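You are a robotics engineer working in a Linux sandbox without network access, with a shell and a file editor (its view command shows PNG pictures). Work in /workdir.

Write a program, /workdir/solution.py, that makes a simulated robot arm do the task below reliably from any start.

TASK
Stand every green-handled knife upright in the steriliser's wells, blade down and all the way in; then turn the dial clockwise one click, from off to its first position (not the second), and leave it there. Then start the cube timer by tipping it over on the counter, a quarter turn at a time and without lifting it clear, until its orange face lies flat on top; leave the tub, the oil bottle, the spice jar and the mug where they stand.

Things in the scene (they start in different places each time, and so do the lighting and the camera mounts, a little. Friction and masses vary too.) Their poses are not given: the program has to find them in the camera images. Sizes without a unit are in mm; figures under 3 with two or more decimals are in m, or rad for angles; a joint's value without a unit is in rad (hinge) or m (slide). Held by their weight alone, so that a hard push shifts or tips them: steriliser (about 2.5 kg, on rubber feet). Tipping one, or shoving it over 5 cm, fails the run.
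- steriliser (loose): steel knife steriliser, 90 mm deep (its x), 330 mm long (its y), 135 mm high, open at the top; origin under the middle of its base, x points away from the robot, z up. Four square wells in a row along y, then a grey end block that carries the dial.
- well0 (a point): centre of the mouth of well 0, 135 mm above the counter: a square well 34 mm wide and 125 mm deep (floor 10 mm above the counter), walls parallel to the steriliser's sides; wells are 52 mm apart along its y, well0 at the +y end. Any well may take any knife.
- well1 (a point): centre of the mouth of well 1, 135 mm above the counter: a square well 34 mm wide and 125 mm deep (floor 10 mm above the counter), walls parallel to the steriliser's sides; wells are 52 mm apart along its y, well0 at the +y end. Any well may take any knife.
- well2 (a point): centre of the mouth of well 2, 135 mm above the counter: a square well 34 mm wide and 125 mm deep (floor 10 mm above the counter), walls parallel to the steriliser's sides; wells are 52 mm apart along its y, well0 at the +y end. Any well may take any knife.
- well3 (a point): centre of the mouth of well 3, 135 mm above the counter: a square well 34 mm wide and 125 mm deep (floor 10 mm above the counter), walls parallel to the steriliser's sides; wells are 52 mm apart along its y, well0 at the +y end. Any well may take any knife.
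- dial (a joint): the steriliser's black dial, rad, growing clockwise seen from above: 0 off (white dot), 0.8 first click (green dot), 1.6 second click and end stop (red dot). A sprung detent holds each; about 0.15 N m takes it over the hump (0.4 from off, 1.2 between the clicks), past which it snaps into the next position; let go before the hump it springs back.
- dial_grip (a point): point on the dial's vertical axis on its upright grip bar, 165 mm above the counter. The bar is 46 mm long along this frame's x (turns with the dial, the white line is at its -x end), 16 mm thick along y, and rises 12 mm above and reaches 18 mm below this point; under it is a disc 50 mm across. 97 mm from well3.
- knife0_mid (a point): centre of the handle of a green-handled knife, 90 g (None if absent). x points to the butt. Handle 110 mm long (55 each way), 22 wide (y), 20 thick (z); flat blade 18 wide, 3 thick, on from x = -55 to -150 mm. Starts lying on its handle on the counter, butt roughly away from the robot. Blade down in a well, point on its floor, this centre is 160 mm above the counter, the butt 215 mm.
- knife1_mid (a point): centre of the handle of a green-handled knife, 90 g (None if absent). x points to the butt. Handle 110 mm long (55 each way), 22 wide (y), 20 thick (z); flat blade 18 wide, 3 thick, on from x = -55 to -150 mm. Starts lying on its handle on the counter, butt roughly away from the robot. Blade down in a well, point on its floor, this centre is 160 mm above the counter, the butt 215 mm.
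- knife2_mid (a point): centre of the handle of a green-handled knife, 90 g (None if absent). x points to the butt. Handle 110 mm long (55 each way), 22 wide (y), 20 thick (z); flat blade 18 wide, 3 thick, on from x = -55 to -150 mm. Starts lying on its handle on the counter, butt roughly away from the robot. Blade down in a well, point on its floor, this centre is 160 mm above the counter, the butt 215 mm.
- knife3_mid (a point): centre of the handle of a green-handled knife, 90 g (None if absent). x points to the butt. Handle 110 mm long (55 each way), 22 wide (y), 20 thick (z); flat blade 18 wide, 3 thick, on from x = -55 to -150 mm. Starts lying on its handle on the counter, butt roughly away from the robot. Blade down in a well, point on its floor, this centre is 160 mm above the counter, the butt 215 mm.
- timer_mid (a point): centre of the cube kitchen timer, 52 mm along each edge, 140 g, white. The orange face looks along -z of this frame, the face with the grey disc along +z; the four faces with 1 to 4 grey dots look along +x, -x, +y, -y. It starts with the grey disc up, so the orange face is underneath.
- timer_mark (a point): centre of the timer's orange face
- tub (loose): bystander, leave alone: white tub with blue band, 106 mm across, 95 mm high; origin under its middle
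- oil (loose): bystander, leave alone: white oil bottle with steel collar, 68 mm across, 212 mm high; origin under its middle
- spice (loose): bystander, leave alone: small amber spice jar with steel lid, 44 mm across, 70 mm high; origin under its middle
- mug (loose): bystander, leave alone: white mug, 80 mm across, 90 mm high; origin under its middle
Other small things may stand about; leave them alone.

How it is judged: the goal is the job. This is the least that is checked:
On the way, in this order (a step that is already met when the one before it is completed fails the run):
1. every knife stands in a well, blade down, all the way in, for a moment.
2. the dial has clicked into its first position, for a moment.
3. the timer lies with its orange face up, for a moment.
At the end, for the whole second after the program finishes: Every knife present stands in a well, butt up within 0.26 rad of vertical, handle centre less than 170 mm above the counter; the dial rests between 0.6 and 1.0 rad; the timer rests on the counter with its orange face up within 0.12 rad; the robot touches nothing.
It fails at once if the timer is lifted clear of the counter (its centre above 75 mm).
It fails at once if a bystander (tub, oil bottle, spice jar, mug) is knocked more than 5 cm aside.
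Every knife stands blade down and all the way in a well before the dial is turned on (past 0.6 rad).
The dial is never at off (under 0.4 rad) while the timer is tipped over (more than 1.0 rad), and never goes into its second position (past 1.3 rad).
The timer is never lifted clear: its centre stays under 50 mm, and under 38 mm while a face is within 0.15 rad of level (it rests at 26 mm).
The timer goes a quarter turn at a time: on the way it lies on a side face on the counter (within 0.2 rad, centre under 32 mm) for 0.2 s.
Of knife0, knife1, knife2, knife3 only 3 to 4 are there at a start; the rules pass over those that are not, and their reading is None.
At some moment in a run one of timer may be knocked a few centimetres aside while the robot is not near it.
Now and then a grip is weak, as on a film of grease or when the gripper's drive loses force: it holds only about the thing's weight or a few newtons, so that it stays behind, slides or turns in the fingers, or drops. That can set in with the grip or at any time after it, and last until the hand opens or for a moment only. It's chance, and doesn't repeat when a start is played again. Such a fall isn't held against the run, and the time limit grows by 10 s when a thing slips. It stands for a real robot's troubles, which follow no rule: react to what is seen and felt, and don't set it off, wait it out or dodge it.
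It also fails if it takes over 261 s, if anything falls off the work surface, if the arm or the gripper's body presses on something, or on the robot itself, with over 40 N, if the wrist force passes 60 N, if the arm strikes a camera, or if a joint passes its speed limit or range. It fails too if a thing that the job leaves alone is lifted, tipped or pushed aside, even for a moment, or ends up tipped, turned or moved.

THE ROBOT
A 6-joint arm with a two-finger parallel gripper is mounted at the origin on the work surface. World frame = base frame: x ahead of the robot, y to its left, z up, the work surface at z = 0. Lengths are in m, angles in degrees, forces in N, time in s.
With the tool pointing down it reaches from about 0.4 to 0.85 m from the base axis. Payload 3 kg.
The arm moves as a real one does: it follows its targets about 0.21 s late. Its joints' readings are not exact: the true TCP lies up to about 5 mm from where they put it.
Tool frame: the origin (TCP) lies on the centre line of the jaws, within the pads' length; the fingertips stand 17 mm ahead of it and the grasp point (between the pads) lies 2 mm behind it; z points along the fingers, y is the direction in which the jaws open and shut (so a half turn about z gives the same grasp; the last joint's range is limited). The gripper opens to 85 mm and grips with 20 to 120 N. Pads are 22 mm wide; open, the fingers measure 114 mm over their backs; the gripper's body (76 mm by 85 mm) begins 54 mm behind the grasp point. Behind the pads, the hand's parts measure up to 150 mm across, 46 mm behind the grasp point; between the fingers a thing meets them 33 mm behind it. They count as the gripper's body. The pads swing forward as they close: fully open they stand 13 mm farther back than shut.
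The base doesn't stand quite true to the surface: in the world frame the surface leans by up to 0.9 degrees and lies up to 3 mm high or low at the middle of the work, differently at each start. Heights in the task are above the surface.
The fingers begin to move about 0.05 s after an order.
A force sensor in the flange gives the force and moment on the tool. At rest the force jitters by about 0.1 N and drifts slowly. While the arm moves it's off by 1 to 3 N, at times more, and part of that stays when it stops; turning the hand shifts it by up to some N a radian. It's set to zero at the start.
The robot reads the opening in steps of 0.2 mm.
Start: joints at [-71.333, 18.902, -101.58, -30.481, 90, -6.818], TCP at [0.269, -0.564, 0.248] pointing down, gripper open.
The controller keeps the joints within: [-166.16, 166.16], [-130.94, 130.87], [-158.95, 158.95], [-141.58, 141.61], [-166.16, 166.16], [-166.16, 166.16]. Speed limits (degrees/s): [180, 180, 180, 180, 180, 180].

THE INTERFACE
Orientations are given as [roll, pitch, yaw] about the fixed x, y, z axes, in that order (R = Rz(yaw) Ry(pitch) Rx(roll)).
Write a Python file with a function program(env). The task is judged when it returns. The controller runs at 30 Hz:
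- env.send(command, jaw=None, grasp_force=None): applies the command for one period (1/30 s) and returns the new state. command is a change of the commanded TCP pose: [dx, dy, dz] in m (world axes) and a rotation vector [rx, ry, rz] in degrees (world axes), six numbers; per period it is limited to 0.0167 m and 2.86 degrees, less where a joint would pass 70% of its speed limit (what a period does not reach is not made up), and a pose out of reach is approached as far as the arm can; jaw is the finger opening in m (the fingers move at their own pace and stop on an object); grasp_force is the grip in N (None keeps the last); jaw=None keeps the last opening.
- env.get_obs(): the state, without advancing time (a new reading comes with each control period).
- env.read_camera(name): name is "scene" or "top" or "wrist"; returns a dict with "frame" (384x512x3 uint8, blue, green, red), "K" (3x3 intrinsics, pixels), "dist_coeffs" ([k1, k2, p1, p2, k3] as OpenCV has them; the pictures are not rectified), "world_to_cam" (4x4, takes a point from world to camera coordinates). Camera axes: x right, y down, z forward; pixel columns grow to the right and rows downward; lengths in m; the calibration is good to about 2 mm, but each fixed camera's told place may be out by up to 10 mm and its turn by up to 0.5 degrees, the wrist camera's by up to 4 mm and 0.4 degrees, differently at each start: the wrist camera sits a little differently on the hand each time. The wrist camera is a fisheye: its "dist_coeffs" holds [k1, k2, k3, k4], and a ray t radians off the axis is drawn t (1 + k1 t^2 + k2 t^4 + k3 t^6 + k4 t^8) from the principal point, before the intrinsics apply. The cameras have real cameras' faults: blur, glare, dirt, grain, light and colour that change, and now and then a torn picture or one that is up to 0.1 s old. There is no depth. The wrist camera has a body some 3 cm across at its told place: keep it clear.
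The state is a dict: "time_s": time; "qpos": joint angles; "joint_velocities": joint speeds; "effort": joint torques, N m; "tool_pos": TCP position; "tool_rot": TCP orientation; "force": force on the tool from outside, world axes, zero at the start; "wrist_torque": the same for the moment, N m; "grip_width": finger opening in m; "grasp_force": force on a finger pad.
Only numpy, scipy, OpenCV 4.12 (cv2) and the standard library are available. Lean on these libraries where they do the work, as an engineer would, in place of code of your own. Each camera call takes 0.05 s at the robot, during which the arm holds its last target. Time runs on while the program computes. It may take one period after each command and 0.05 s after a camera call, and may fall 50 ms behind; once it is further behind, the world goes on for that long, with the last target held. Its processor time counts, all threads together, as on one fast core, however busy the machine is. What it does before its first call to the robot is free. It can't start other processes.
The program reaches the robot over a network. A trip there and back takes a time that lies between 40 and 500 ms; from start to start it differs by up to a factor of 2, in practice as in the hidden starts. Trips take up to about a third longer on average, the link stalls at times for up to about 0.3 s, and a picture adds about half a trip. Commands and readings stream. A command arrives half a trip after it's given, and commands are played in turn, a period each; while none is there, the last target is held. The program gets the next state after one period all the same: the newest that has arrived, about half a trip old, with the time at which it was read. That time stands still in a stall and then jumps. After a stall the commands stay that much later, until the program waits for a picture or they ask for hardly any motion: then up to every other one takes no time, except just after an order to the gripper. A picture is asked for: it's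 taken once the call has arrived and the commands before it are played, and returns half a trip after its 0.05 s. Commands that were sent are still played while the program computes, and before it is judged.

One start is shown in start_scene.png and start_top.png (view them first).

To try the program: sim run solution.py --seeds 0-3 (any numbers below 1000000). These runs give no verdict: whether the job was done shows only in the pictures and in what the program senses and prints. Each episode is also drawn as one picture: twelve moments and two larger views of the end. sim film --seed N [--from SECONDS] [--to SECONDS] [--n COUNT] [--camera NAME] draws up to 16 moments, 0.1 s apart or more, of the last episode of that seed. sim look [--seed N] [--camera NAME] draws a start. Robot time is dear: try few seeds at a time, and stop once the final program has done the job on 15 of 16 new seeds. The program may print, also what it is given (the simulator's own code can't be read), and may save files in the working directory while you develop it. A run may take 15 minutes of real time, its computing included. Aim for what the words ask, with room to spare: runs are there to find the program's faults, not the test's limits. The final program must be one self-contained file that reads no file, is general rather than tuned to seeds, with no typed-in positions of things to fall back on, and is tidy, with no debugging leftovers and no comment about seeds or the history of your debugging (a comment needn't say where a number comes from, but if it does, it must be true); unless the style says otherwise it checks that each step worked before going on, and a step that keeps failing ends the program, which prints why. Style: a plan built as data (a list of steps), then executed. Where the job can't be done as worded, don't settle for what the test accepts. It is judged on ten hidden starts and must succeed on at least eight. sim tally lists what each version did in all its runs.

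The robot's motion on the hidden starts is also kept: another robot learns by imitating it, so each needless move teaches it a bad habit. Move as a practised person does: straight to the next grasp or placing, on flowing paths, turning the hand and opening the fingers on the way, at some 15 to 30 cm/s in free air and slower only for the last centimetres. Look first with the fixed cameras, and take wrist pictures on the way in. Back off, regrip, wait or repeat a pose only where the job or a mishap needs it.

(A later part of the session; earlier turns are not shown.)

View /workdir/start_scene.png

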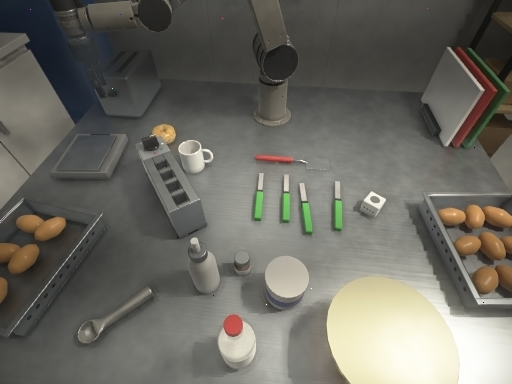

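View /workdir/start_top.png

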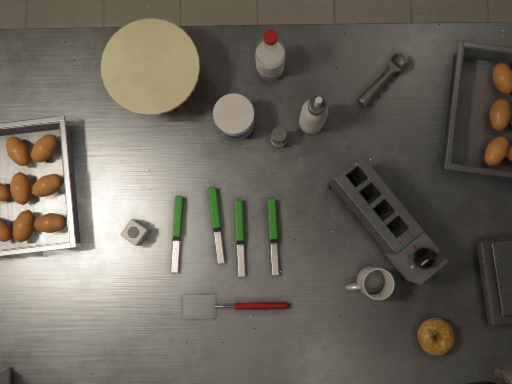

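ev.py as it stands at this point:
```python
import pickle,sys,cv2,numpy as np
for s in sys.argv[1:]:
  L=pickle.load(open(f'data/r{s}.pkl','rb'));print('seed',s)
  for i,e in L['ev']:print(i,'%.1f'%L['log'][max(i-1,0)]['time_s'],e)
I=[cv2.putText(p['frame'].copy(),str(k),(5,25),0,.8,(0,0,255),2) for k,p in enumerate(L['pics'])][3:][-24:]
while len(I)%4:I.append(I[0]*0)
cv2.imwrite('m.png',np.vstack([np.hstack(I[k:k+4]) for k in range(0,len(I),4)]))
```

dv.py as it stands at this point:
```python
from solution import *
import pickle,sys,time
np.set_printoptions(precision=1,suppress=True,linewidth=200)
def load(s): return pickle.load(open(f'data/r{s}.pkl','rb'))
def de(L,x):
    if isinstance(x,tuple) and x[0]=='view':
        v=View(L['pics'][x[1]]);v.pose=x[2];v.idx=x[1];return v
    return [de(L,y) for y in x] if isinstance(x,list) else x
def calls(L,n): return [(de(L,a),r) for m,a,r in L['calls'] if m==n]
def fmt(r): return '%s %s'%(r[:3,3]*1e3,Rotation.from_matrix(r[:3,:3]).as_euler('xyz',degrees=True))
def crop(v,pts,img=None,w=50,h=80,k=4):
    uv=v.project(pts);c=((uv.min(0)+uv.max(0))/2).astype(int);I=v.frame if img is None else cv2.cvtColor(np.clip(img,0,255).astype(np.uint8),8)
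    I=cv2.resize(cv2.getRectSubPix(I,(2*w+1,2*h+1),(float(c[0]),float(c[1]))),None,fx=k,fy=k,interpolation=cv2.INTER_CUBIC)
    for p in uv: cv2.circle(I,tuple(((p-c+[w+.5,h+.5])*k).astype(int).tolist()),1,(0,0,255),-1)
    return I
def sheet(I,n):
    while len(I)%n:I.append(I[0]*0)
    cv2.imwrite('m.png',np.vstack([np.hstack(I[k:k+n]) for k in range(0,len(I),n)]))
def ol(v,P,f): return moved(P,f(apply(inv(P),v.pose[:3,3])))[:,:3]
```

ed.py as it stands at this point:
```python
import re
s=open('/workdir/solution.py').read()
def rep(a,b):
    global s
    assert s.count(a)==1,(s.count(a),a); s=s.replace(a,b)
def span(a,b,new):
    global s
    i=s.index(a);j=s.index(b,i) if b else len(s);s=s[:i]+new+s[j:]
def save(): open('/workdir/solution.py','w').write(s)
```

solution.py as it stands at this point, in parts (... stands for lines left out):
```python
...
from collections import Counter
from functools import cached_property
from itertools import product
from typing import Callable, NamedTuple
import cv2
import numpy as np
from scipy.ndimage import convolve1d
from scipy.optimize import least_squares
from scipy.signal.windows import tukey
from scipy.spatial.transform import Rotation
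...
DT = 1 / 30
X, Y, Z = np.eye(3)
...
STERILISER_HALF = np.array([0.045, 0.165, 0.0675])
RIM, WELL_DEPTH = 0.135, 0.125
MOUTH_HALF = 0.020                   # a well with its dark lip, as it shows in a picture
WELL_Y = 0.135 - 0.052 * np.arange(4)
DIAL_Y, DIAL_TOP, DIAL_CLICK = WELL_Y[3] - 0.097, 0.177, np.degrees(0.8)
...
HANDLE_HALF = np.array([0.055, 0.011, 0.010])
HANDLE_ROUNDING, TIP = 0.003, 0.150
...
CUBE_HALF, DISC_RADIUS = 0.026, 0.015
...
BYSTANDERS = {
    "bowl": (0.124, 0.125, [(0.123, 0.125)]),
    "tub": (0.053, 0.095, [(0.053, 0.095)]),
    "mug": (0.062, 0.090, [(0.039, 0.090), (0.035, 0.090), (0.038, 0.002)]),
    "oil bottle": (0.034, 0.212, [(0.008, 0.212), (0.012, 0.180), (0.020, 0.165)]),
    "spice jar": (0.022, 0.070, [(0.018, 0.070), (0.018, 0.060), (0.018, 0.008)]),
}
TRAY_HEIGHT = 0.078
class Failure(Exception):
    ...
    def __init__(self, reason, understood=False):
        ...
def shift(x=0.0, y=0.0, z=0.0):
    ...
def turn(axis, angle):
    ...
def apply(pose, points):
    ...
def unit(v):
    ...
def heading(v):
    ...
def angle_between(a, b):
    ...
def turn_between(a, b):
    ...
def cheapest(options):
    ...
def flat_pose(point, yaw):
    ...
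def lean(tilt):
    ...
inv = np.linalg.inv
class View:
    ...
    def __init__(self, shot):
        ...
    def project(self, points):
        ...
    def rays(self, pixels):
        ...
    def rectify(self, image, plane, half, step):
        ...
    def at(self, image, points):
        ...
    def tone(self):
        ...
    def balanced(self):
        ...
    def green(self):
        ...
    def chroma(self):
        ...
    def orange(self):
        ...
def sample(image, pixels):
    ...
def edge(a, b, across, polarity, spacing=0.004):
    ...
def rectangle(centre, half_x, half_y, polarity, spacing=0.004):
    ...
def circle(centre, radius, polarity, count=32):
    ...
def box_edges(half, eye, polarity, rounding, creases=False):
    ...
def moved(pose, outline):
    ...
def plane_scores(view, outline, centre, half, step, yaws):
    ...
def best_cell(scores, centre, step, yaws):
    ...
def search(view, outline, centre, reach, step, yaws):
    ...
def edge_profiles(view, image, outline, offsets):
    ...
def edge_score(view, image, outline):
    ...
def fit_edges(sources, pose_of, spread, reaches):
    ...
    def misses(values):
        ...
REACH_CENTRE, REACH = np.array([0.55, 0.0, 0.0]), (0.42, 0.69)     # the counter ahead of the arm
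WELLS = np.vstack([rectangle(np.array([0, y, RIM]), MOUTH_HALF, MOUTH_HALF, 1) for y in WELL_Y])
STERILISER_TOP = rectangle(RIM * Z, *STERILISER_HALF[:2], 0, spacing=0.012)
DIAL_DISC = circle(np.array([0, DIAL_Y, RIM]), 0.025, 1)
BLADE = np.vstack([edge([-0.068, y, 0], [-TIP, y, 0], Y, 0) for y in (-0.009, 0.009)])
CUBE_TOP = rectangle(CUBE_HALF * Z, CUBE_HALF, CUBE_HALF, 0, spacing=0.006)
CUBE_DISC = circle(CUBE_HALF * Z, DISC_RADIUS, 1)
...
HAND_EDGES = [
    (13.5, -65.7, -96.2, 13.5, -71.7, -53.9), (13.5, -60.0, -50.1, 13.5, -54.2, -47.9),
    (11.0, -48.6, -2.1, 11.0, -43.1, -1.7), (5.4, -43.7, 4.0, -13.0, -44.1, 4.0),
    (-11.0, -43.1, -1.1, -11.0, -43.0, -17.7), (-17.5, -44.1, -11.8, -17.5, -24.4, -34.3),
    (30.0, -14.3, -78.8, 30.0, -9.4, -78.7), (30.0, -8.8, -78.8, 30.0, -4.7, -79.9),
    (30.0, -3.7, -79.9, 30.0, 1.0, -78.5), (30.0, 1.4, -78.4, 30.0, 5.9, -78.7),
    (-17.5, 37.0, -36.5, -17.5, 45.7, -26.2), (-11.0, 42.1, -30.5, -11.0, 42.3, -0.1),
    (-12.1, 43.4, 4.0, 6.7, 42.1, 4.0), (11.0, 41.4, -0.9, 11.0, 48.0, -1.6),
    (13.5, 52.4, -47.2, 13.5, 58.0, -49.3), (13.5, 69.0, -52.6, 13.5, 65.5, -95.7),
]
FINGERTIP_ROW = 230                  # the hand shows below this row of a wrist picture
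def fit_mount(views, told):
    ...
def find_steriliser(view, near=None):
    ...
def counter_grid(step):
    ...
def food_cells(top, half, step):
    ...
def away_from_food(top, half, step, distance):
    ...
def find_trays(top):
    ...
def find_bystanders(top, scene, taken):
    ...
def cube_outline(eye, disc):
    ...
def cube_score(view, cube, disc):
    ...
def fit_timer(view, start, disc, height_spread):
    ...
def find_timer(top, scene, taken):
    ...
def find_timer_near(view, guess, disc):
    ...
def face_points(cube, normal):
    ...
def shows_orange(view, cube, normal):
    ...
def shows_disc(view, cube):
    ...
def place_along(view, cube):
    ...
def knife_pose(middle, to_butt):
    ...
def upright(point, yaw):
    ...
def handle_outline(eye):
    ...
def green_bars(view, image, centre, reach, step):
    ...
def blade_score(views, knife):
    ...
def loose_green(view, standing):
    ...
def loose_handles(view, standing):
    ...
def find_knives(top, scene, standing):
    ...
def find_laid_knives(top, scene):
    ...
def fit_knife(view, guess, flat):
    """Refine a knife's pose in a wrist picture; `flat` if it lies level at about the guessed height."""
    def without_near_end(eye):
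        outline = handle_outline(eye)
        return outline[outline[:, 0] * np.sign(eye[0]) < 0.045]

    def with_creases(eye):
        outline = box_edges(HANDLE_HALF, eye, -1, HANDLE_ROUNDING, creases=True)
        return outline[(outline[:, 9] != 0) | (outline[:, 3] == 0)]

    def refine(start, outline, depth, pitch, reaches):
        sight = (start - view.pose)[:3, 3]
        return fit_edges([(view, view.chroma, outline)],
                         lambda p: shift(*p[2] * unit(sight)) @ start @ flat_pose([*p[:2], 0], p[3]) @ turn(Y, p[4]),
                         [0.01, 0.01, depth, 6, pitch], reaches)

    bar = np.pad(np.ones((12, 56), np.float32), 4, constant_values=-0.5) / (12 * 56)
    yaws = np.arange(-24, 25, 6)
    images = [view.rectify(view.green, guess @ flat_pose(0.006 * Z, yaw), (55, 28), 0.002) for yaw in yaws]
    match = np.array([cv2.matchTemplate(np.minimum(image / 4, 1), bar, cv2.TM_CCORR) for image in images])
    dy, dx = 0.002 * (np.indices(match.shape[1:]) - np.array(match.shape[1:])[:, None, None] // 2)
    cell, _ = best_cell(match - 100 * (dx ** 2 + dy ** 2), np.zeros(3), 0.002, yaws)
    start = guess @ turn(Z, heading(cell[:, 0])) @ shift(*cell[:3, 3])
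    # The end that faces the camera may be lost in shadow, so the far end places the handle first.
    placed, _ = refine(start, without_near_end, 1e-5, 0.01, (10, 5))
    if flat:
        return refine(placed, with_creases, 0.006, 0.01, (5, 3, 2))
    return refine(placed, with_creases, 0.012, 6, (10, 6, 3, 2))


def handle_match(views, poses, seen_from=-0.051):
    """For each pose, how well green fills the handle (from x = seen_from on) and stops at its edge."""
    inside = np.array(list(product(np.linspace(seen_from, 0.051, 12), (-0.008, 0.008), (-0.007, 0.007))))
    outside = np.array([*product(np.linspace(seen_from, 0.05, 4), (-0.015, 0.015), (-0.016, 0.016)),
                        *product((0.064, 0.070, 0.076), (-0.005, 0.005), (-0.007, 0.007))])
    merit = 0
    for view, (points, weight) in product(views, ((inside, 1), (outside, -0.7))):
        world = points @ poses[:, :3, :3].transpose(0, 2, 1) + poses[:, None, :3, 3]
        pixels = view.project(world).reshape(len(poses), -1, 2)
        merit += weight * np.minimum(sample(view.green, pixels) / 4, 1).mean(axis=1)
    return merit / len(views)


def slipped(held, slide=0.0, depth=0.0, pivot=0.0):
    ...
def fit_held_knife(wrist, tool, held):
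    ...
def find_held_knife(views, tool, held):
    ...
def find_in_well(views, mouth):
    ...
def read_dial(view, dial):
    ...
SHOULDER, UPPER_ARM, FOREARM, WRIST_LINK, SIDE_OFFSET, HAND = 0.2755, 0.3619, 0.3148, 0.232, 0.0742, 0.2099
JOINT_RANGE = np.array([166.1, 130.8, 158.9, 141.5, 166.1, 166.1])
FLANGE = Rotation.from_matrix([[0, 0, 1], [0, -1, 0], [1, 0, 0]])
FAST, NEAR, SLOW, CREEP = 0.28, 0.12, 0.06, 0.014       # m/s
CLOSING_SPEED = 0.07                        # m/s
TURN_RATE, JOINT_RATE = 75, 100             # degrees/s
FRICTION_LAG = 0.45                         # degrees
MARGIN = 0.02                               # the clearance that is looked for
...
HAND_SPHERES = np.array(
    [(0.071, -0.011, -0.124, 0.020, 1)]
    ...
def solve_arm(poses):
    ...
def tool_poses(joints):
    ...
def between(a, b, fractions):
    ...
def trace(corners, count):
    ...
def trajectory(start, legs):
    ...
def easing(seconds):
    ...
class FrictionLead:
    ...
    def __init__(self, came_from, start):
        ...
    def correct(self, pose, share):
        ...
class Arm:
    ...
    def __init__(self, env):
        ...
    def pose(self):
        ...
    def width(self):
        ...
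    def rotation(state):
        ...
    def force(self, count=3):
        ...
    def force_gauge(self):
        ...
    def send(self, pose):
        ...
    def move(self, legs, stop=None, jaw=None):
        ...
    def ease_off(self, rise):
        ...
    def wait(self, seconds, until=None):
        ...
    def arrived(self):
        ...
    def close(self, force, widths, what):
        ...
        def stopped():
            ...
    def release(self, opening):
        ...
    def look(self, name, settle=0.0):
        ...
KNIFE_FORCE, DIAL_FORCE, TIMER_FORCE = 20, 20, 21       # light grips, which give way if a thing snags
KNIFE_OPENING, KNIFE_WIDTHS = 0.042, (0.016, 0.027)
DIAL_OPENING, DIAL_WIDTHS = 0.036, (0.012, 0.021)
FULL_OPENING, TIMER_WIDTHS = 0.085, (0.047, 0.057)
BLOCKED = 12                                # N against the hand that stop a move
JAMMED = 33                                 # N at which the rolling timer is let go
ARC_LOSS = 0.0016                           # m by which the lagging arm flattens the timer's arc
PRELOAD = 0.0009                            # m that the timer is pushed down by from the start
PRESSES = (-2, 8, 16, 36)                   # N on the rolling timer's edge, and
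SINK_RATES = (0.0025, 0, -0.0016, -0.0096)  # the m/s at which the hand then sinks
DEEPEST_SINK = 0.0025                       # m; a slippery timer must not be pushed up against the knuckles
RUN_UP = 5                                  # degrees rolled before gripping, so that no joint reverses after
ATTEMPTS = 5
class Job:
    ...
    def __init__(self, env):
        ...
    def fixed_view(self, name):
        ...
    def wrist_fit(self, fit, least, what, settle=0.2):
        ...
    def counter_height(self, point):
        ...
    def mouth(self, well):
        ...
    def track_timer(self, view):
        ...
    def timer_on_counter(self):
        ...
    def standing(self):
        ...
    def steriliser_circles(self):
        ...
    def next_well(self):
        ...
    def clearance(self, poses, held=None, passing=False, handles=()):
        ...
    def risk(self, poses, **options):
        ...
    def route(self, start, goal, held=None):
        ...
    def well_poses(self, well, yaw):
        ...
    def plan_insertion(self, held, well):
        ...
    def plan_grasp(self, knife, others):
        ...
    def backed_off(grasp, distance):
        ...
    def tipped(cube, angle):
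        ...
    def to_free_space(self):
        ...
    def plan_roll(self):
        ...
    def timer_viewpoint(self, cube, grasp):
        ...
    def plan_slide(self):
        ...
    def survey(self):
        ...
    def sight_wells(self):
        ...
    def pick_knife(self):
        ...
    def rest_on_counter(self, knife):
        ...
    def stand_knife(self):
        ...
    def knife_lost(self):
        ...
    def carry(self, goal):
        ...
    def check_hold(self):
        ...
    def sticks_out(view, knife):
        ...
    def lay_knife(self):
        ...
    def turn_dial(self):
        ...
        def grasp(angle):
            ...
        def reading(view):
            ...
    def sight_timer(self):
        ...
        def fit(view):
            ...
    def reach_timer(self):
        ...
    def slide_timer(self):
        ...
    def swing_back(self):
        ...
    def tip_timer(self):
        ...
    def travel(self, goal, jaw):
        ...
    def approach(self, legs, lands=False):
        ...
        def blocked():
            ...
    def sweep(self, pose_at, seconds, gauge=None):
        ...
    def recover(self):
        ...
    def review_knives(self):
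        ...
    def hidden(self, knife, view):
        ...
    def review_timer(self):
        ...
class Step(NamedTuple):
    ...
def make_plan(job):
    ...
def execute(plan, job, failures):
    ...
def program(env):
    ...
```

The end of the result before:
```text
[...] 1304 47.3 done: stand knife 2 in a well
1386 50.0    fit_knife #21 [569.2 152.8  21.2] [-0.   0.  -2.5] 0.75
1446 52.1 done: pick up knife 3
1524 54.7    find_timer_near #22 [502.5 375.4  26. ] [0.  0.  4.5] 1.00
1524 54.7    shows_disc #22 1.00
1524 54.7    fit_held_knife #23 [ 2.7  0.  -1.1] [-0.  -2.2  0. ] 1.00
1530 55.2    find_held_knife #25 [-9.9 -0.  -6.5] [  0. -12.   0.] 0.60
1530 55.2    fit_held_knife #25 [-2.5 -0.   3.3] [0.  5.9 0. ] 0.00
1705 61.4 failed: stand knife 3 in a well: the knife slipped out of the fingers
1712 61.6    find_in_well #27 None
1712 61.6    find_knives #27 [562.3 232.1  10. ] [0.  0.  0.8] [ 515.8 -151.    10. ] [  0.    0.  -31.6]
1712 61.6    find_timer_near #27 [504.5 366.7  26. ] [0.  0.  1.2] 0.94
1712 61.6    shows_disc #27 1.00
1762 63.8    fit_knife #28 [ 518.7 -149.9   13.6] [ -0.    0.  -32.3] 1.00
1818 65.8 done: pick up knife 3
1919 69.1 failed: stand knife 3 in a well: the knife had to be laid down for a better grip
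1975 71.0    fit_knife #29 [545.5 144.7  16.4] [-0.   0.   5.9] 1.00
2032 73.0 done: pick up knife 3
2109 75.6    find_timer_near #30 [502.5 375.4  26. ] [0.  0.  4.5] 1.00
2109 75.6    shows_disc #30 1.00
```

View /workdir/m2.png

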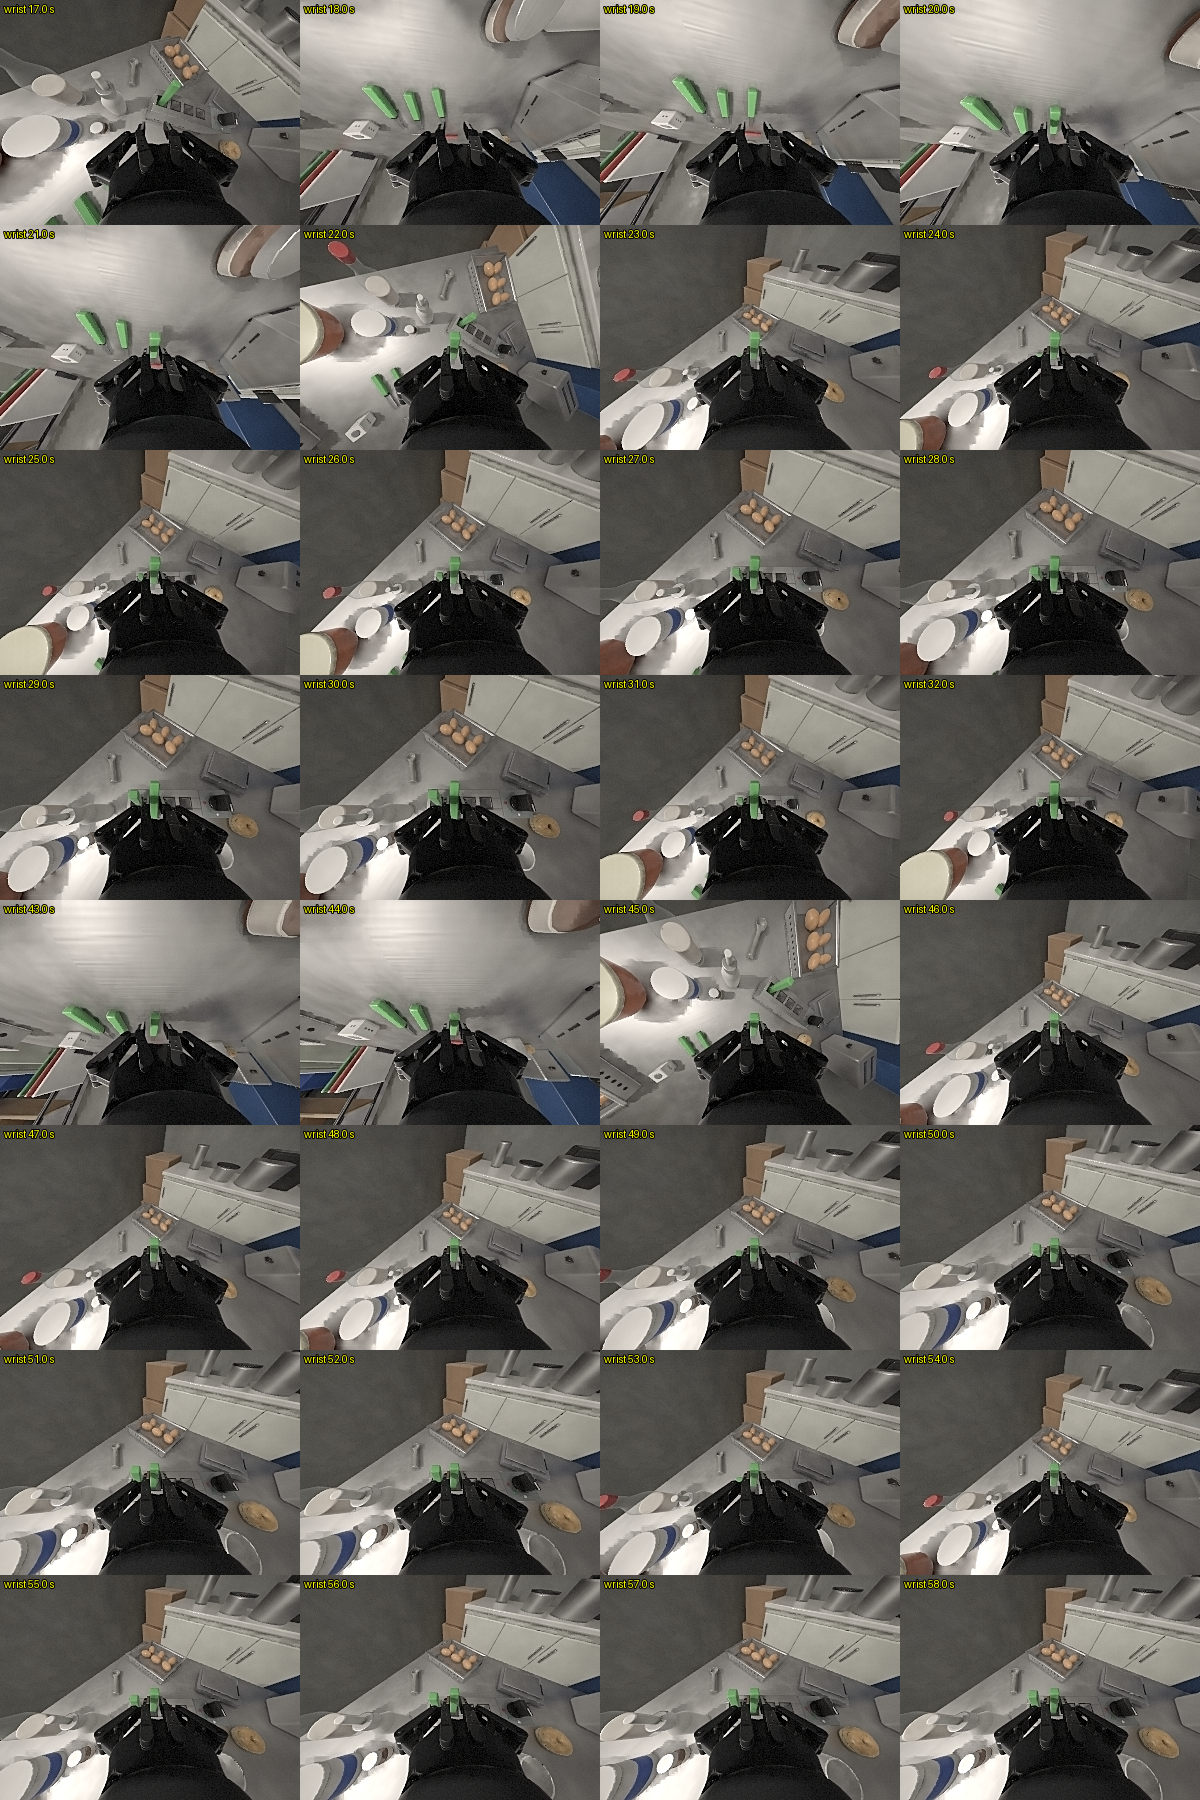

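```bash
cd /workdir && cp data/r114.pkl data/r9114.pkl; python3 ev.py 114 | tail -n +51; cat > t16.py <<'E'
from dv import *
L=load(114);I=[]
for (v,g,f),r in calls(L,'fit_knife')[:3]:
    I+=[crop(v,ol(v,r[0],handle_outline),k=3),crop(v,ol(v,r[0],handle_outline),v.chroma*20,k=3)]
for (v,tool,held),r in calls(L,'fit_held_knife')[:4:2]:
    I+=[crop(v,ol(v,tool@held,handle_outline),k=3),crop(v,ol(v,tool@r[0],handle_outline),v.chroma*20,k=3)]
(vs,tool,held),r=calls(L,'find_held_knife')[1]
I+=[crop(v,ol(v,tool@r[0],handle_outline),k=3) for v in vs]
sheet(I,6)
(vs,told),m=calls(L,'fit_mount')[0];print(fmt(told),fmt(m))
J=[]
for v in vs:
    v.pose=m;f=cv2.resize(v.frame,None,fx=1.775,fy=1.775)
    for a,b in np.array(HAND_EDGES).reshape(-1,2,3)/1000:
        for p in v.project(np.linspace(a,b,6)):cv2.circle(f,tuple(((p+.5)*1.775).astype(int).tolist()),1,(0,0,255),-1)
    J.append(f)
A=cv2.imread('m.png');cv2.imwrite('m.png',np.vstack([A,np.hstack(J)[:,:A.shape[1]]]))
E
python3 t16.py
```

View /workdir/m.png

```text
2109 75.6    fit_held_knife #31 [ 5.7 -0.  -0.5] [ 0.  -0.5  0. ] 1.00
2115 76.0    find_held_knife #33 [ 0.6 -0.  -5. ] [ 0. -3.  0.] 0.66
2115 76.0    fit_held_knife #33 [-1.3 -0.   1. ] [-0.   3.6  0. ] 1.00
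2289 82.3 done: stand knife 3 in a well
2372 85.1    fit_knife #35 [581.7 233.   20.4] [-0.   0.  -0.2] 0.76
2430 87.2 done: pick up knife 4
2515 90.0    fit_held_knife #36 [ 0.7  0.  -0.3] [-0.  -0.4 -0. ] 1.00
2563 91.7 failed: stand knife 4 in a well: the hand ran into something on its way in
2609 93.3    fit_held_knife #37 [ 0.7  0.  -0.7] [-0.  -2.3 -0. ] 1.00
2615 93.6    find_held_knife #39 [-16.9  -0.   -7.5] [  0. -15.   0.] 0.61
2615 93.6    fit_held_knife #39 [-2.6  0.   4.3] [-0.  8.  0.] 0.00
2793 99.9 failed: stand knife 4 in a well: the knife slipped out of the fingers
2800 100.2    find_in_well #41 None
2800 100.2    find_knives #41 [ 505.2 -260.2  113.5] [ -0.  -58.5 -34.6]
2800 100.2    find_timer_near #41 [504.5 366.7  26. ] [0.  0.  1.2] 0.93
2800 100.2    shows_disc #41 1.00
2842 101.8    fit_knife #42 [ 504.8 -232.    73.7] [ 13.3 -58.4 -50.2] 0.29
2848 102.1    fit_knife #43 [ 502.8 -230.    70.5] [ 13.6 -59.  -50.5] 0.29
2854 102.5    fit_knife #44 [ 503.5 -230.4   72.1] [ 13.1 -57.9 -50. ] 0.29
2854 102.5 failed: pick up knife 4: the wrist camera cannot make out the knife
2861 102.8    find_knives #46 [ 458.6 -173.8   10. ] [  0.    0.  -49.1]
2861 102.8    find_timer_near #46 [504.5 366.8  26. ] [0.  0.  1.3] 0.94
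2861 102.8    shows_disc #46 1.00
2888 104.2    fit_knife #47 [ 460.8 -175.1   11.2] [ -0.    0.  -54.2] 1.00
2943 106.2 done: pick up knife 4
2959 106.7 failed: stand knife 4 in a well: the knife slipped out of the fingers
2993 108.0    fit_knife #48 [ 463.9 -173.7   12. ] [ -0.    0.  -53.7] 1.00
3048 110.0 done: pick up knife 4
3163 113.8 failed: stand knife 4 in a well: the knife had to be laid down for a better grip
3219 115.7    fit_knife #49 [571.5 218.5  22.3] [-0.   0.   9.3] 0.75
3276 117.7 done: pick up knife 4
3320 119.2 failed: stand knife 4 in a well: the knife slipped out of the fingers
3320 119.2 giving up: 'stand knife 4 in a well' has failed 5 times
[  70.7  -10.9 -124.3] [-16.2   0.1  90. ] [  71.7  -11.3 -126.8] [-16.2   0.1  90. ]
```

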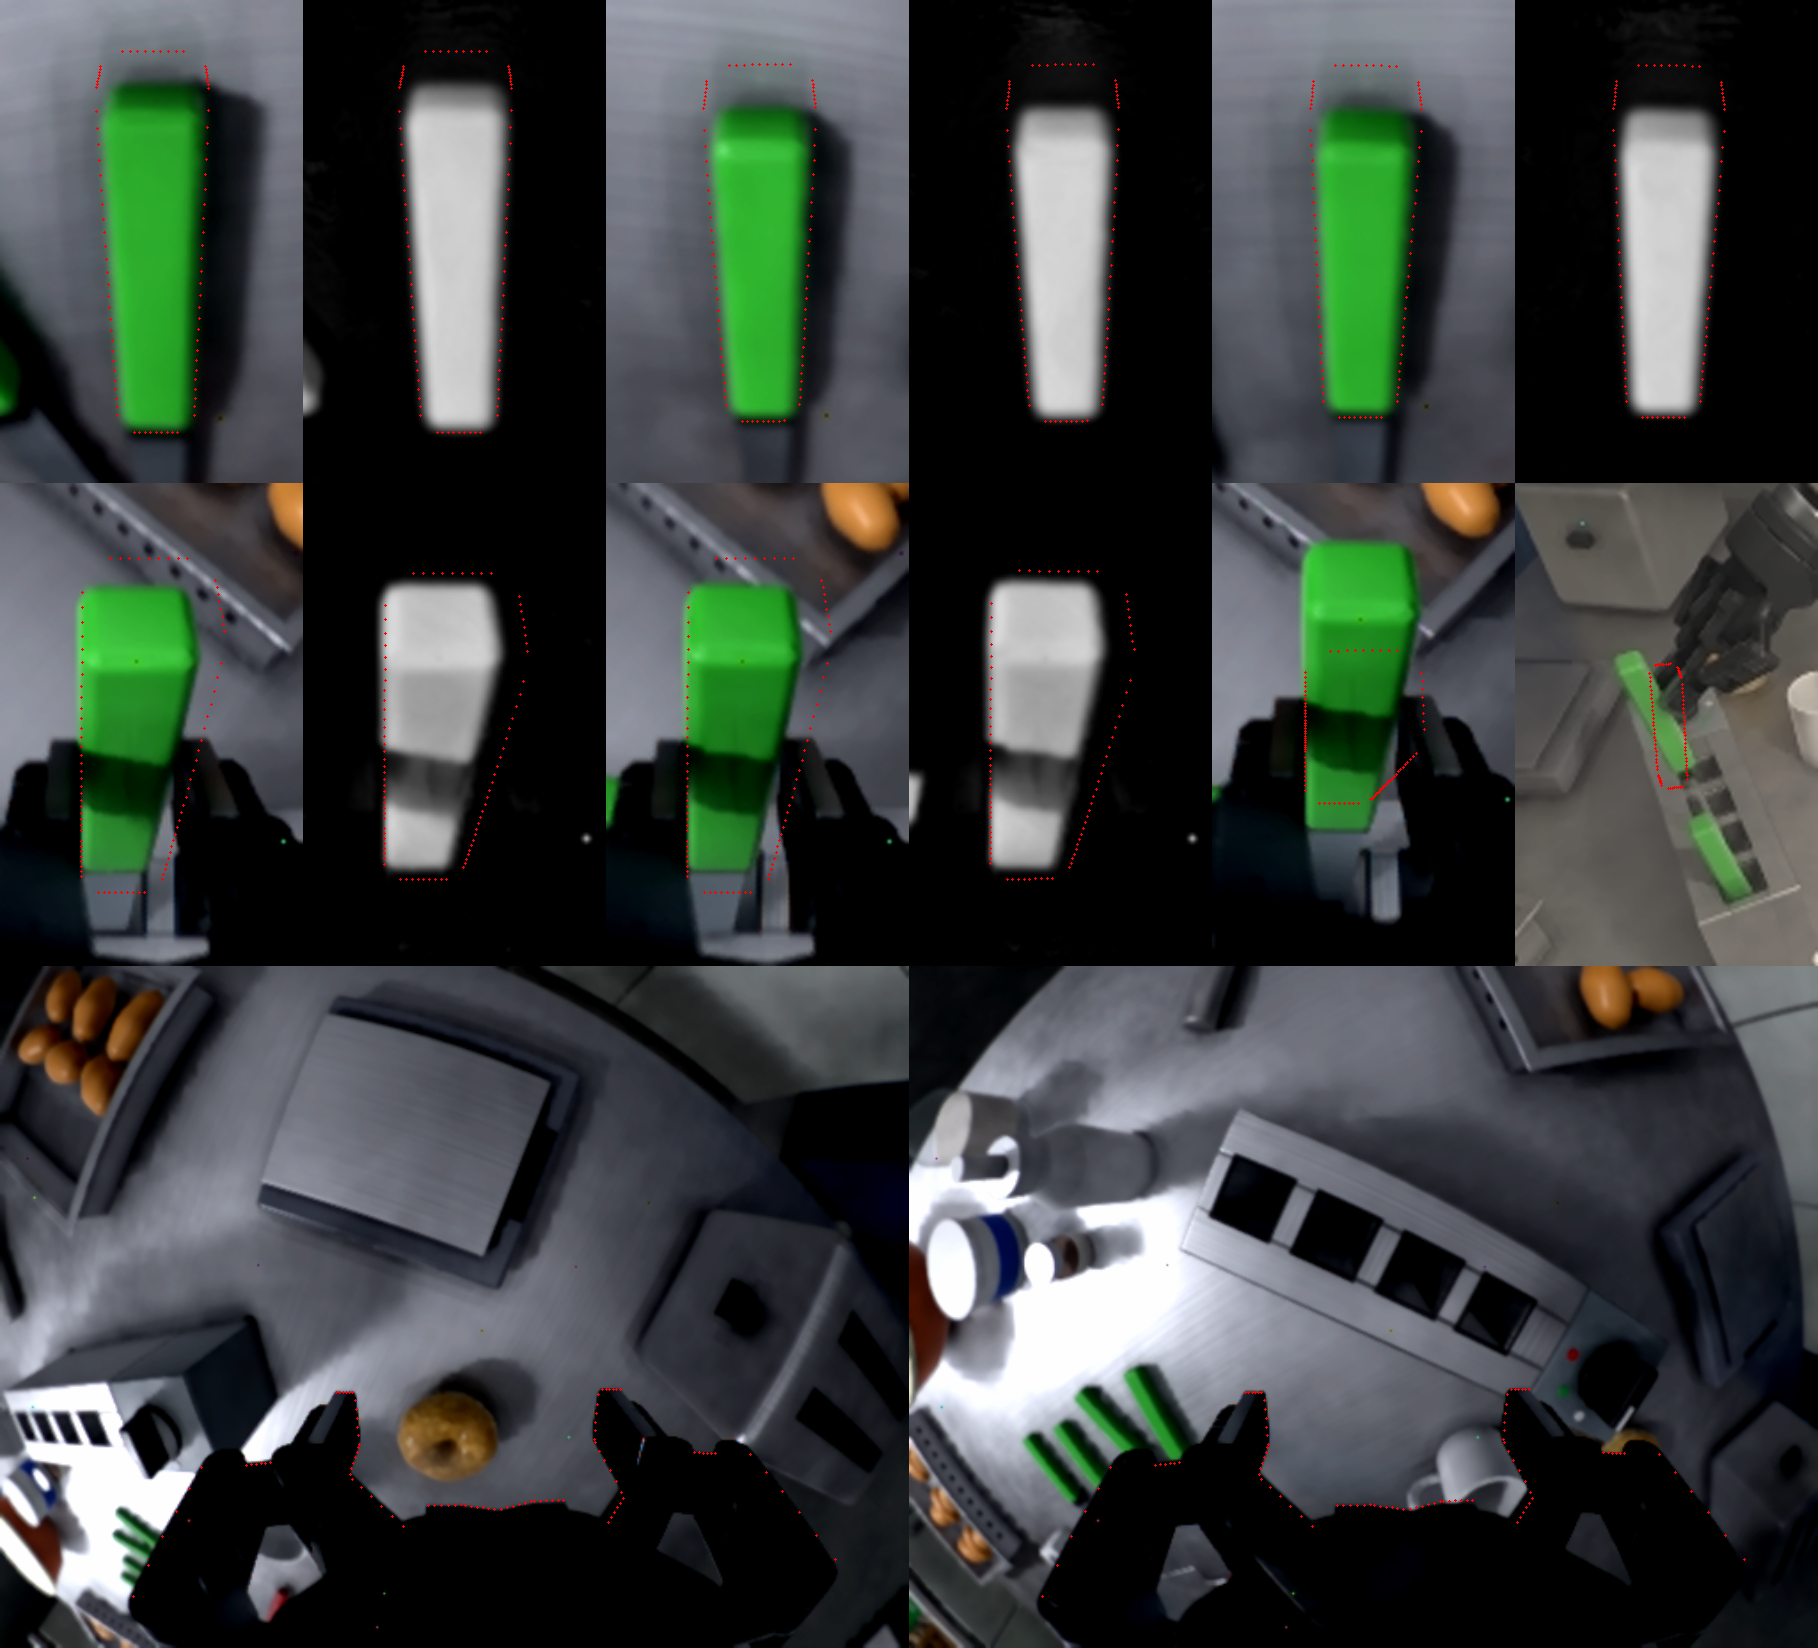

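```bash
cd /workdir && python3 - <<'E'
from ed import *
span('''    # The end that faces the camera may be lost in shadow''','def handle_match(','''    fits = []
    # From a wrong distance one edge of the near end is taken for the other, so several are tried.
    for farther in (0, 0.008, -0.008, 0.016):
        # The near end may be lost in shadow, so the far end places the handle first.
        moved_start = shift(*farther * unit((start - view.pose)[:3, 3])) @ start
        placed, _ = refine(moved_start, without_near_end, 1e-5, 0.01, (10, 5))
        fits.append(refine(placed, with_creases, 0.006, 0.01, (5, 3, 2)) if flat
                    else refine(placed, with_creases, 0.012, 6, (10, 6, 3, 2)))
        if fits[-1][1] > 0.89:
            break
    return max(fits, key=lambda fit: fit[1])


''');save()
E
cat > t17.py <<'E'
from dv import *
I=[];n=0;S=[]
for s in [*range(2,39),100,9114]:
    L=load(s)
    for a,r in calls(L,'fit_knife'):
        if len(a)!=3:continue
        t=time.time();p,sh=fit_knife(*a);t=time.time()-t;n+=1;S.append(sh)
        d=np.linalg.norm((p-r[0])[:3,3])*1e3
        if d>1.5 or sh<.85:
            print(s,a[0].idx,a[2],'z %.1f -> %.1f (guess %.1f) d %.1f share %.2f -> %.2f t %.2f'%(r[0][2,3]*1e3,p[2,3]*1e3,a[1][2,3]*1e3,d,r[1],sh,t))
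            I.append(cv2.putText(crop(a[0],ol(a[0],p,handle_outline),k=2),'%d %d'%(s,a[0].idx),(3,20),0,.6,(0,0,255),2))
print(n,np.percentile(S,[5,25,50]));sheet(I[-36:],9)
E
python3 t17.py
```

View /workdir/m.png

```text
5 7 True z 12.6 -> 8.3 (guess 12.4) d 6.7 share 0.83 -> 0.85 t 0.11
5 11 True z 13.9 -> 10.5 (guess 14.6) d 6.0 share 0.82 -> 0.83 t 0.10
6 17 False z 20.2 -> 32.3 (guess 55.0) d 12.3 share 0.88 -> 0.93 t 0.11
12 14 True z 12.0 -> 5.6 (guess 16.5) d 11.7 share 0.86 -> 0.95 t 0.12
17 4 True z 14.7 -> 0.5 (guess 12.5) d 25.6 share 0.80 -> 0.84 t 0.11
17 13 True z 17.0 -> 11.9 (guess 18.1) d 9.1 share 0.83 -> 0.88 t 0.11
19 7 True z 13.7 -> 7.5 (guess 14.0) d 12.3 share 0.84 -> 0.85 t 0.11
20 4 True z 11.2 -> 10.1 (guess 15.6) d 1.7 share 0.73 -> 0.74 t 0.11
20 7 True z 7.9 -> 6.0 (guess 13.4) d 2.8 share 0.76 -> 0.78 t 0.11
20 10 True z 6.4 -> 4.7 (guess 10.9) d 2.5 share 0.83 -> 0.84 t 0.11
20 14 True z 6.2 -> -2.8 (guess 9.0) d 19.2 share 0.74 -> 0.84 t 0.11
26 17 True z 12.2 -> 7.8 (guess 14.0) d 9.6 share 0.87 -> 1.00 t 0.06
31 4 True z 11.0 -> 8.6 (guess 13.0) d 3.5 share 0.81 -> 0.82 t 0.12
31 12 True z 9.9 -> 3.1 (guess 12.9) d 13.6 share 0.85 -> 0.90 t 0.12
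32 7 True z 16.2 -> 17.2 (guess 14.0) d 1.5 share 0.80 -> 0.84 t 0.12
32 11 True z 16.8 -> 16.8 (guess 16.2) d 0.0 share 0.84 -> 0.84 t 0.12
35 8 True z 11.4 -> 8.7 (guess 14.8) d 5.0 share 0.59 -> 0.66 t 0.10
9114 4 True z 18.1 -> 8.9 (guess 15.4) d 14.7 share 0.82 -> 0.91 t 0.06
9114 9 True z 21.0 -> 8.3 (guess 18.8) d 22.3 share 0.75 -> 0.91 t 0.06
9114 21 True z 21.2 -> 7.5 (guess 21.2) d 24.2 share 0.75 -> 0.91 t 0.11
9114 35 True z 20.4 -> 6.9 (guess 21.5) d 23.5 share 0.76 -> 0.91 t 0.11
9114 42 False z 73.7 -> 73.7 (guess 113.5) d 0.0 share 0.29 -> 0.29 t 0.14
9114 43 False z 70.5 -> 54.5 (guess 113.5) d 16.0 share 0.29 -> 0.31 t 0.14
9114 44 False z 72.1 -> 72.1 (guess 113.5) d 0.0 share 0.29 -> 0.29 t 0.14
9114 49 True z 22.3 -> 7.0 (guess 21.6) d 27.8 share 0.75 -> 0.96 t 0.12
161 [0.8 0.9 0.9]
```

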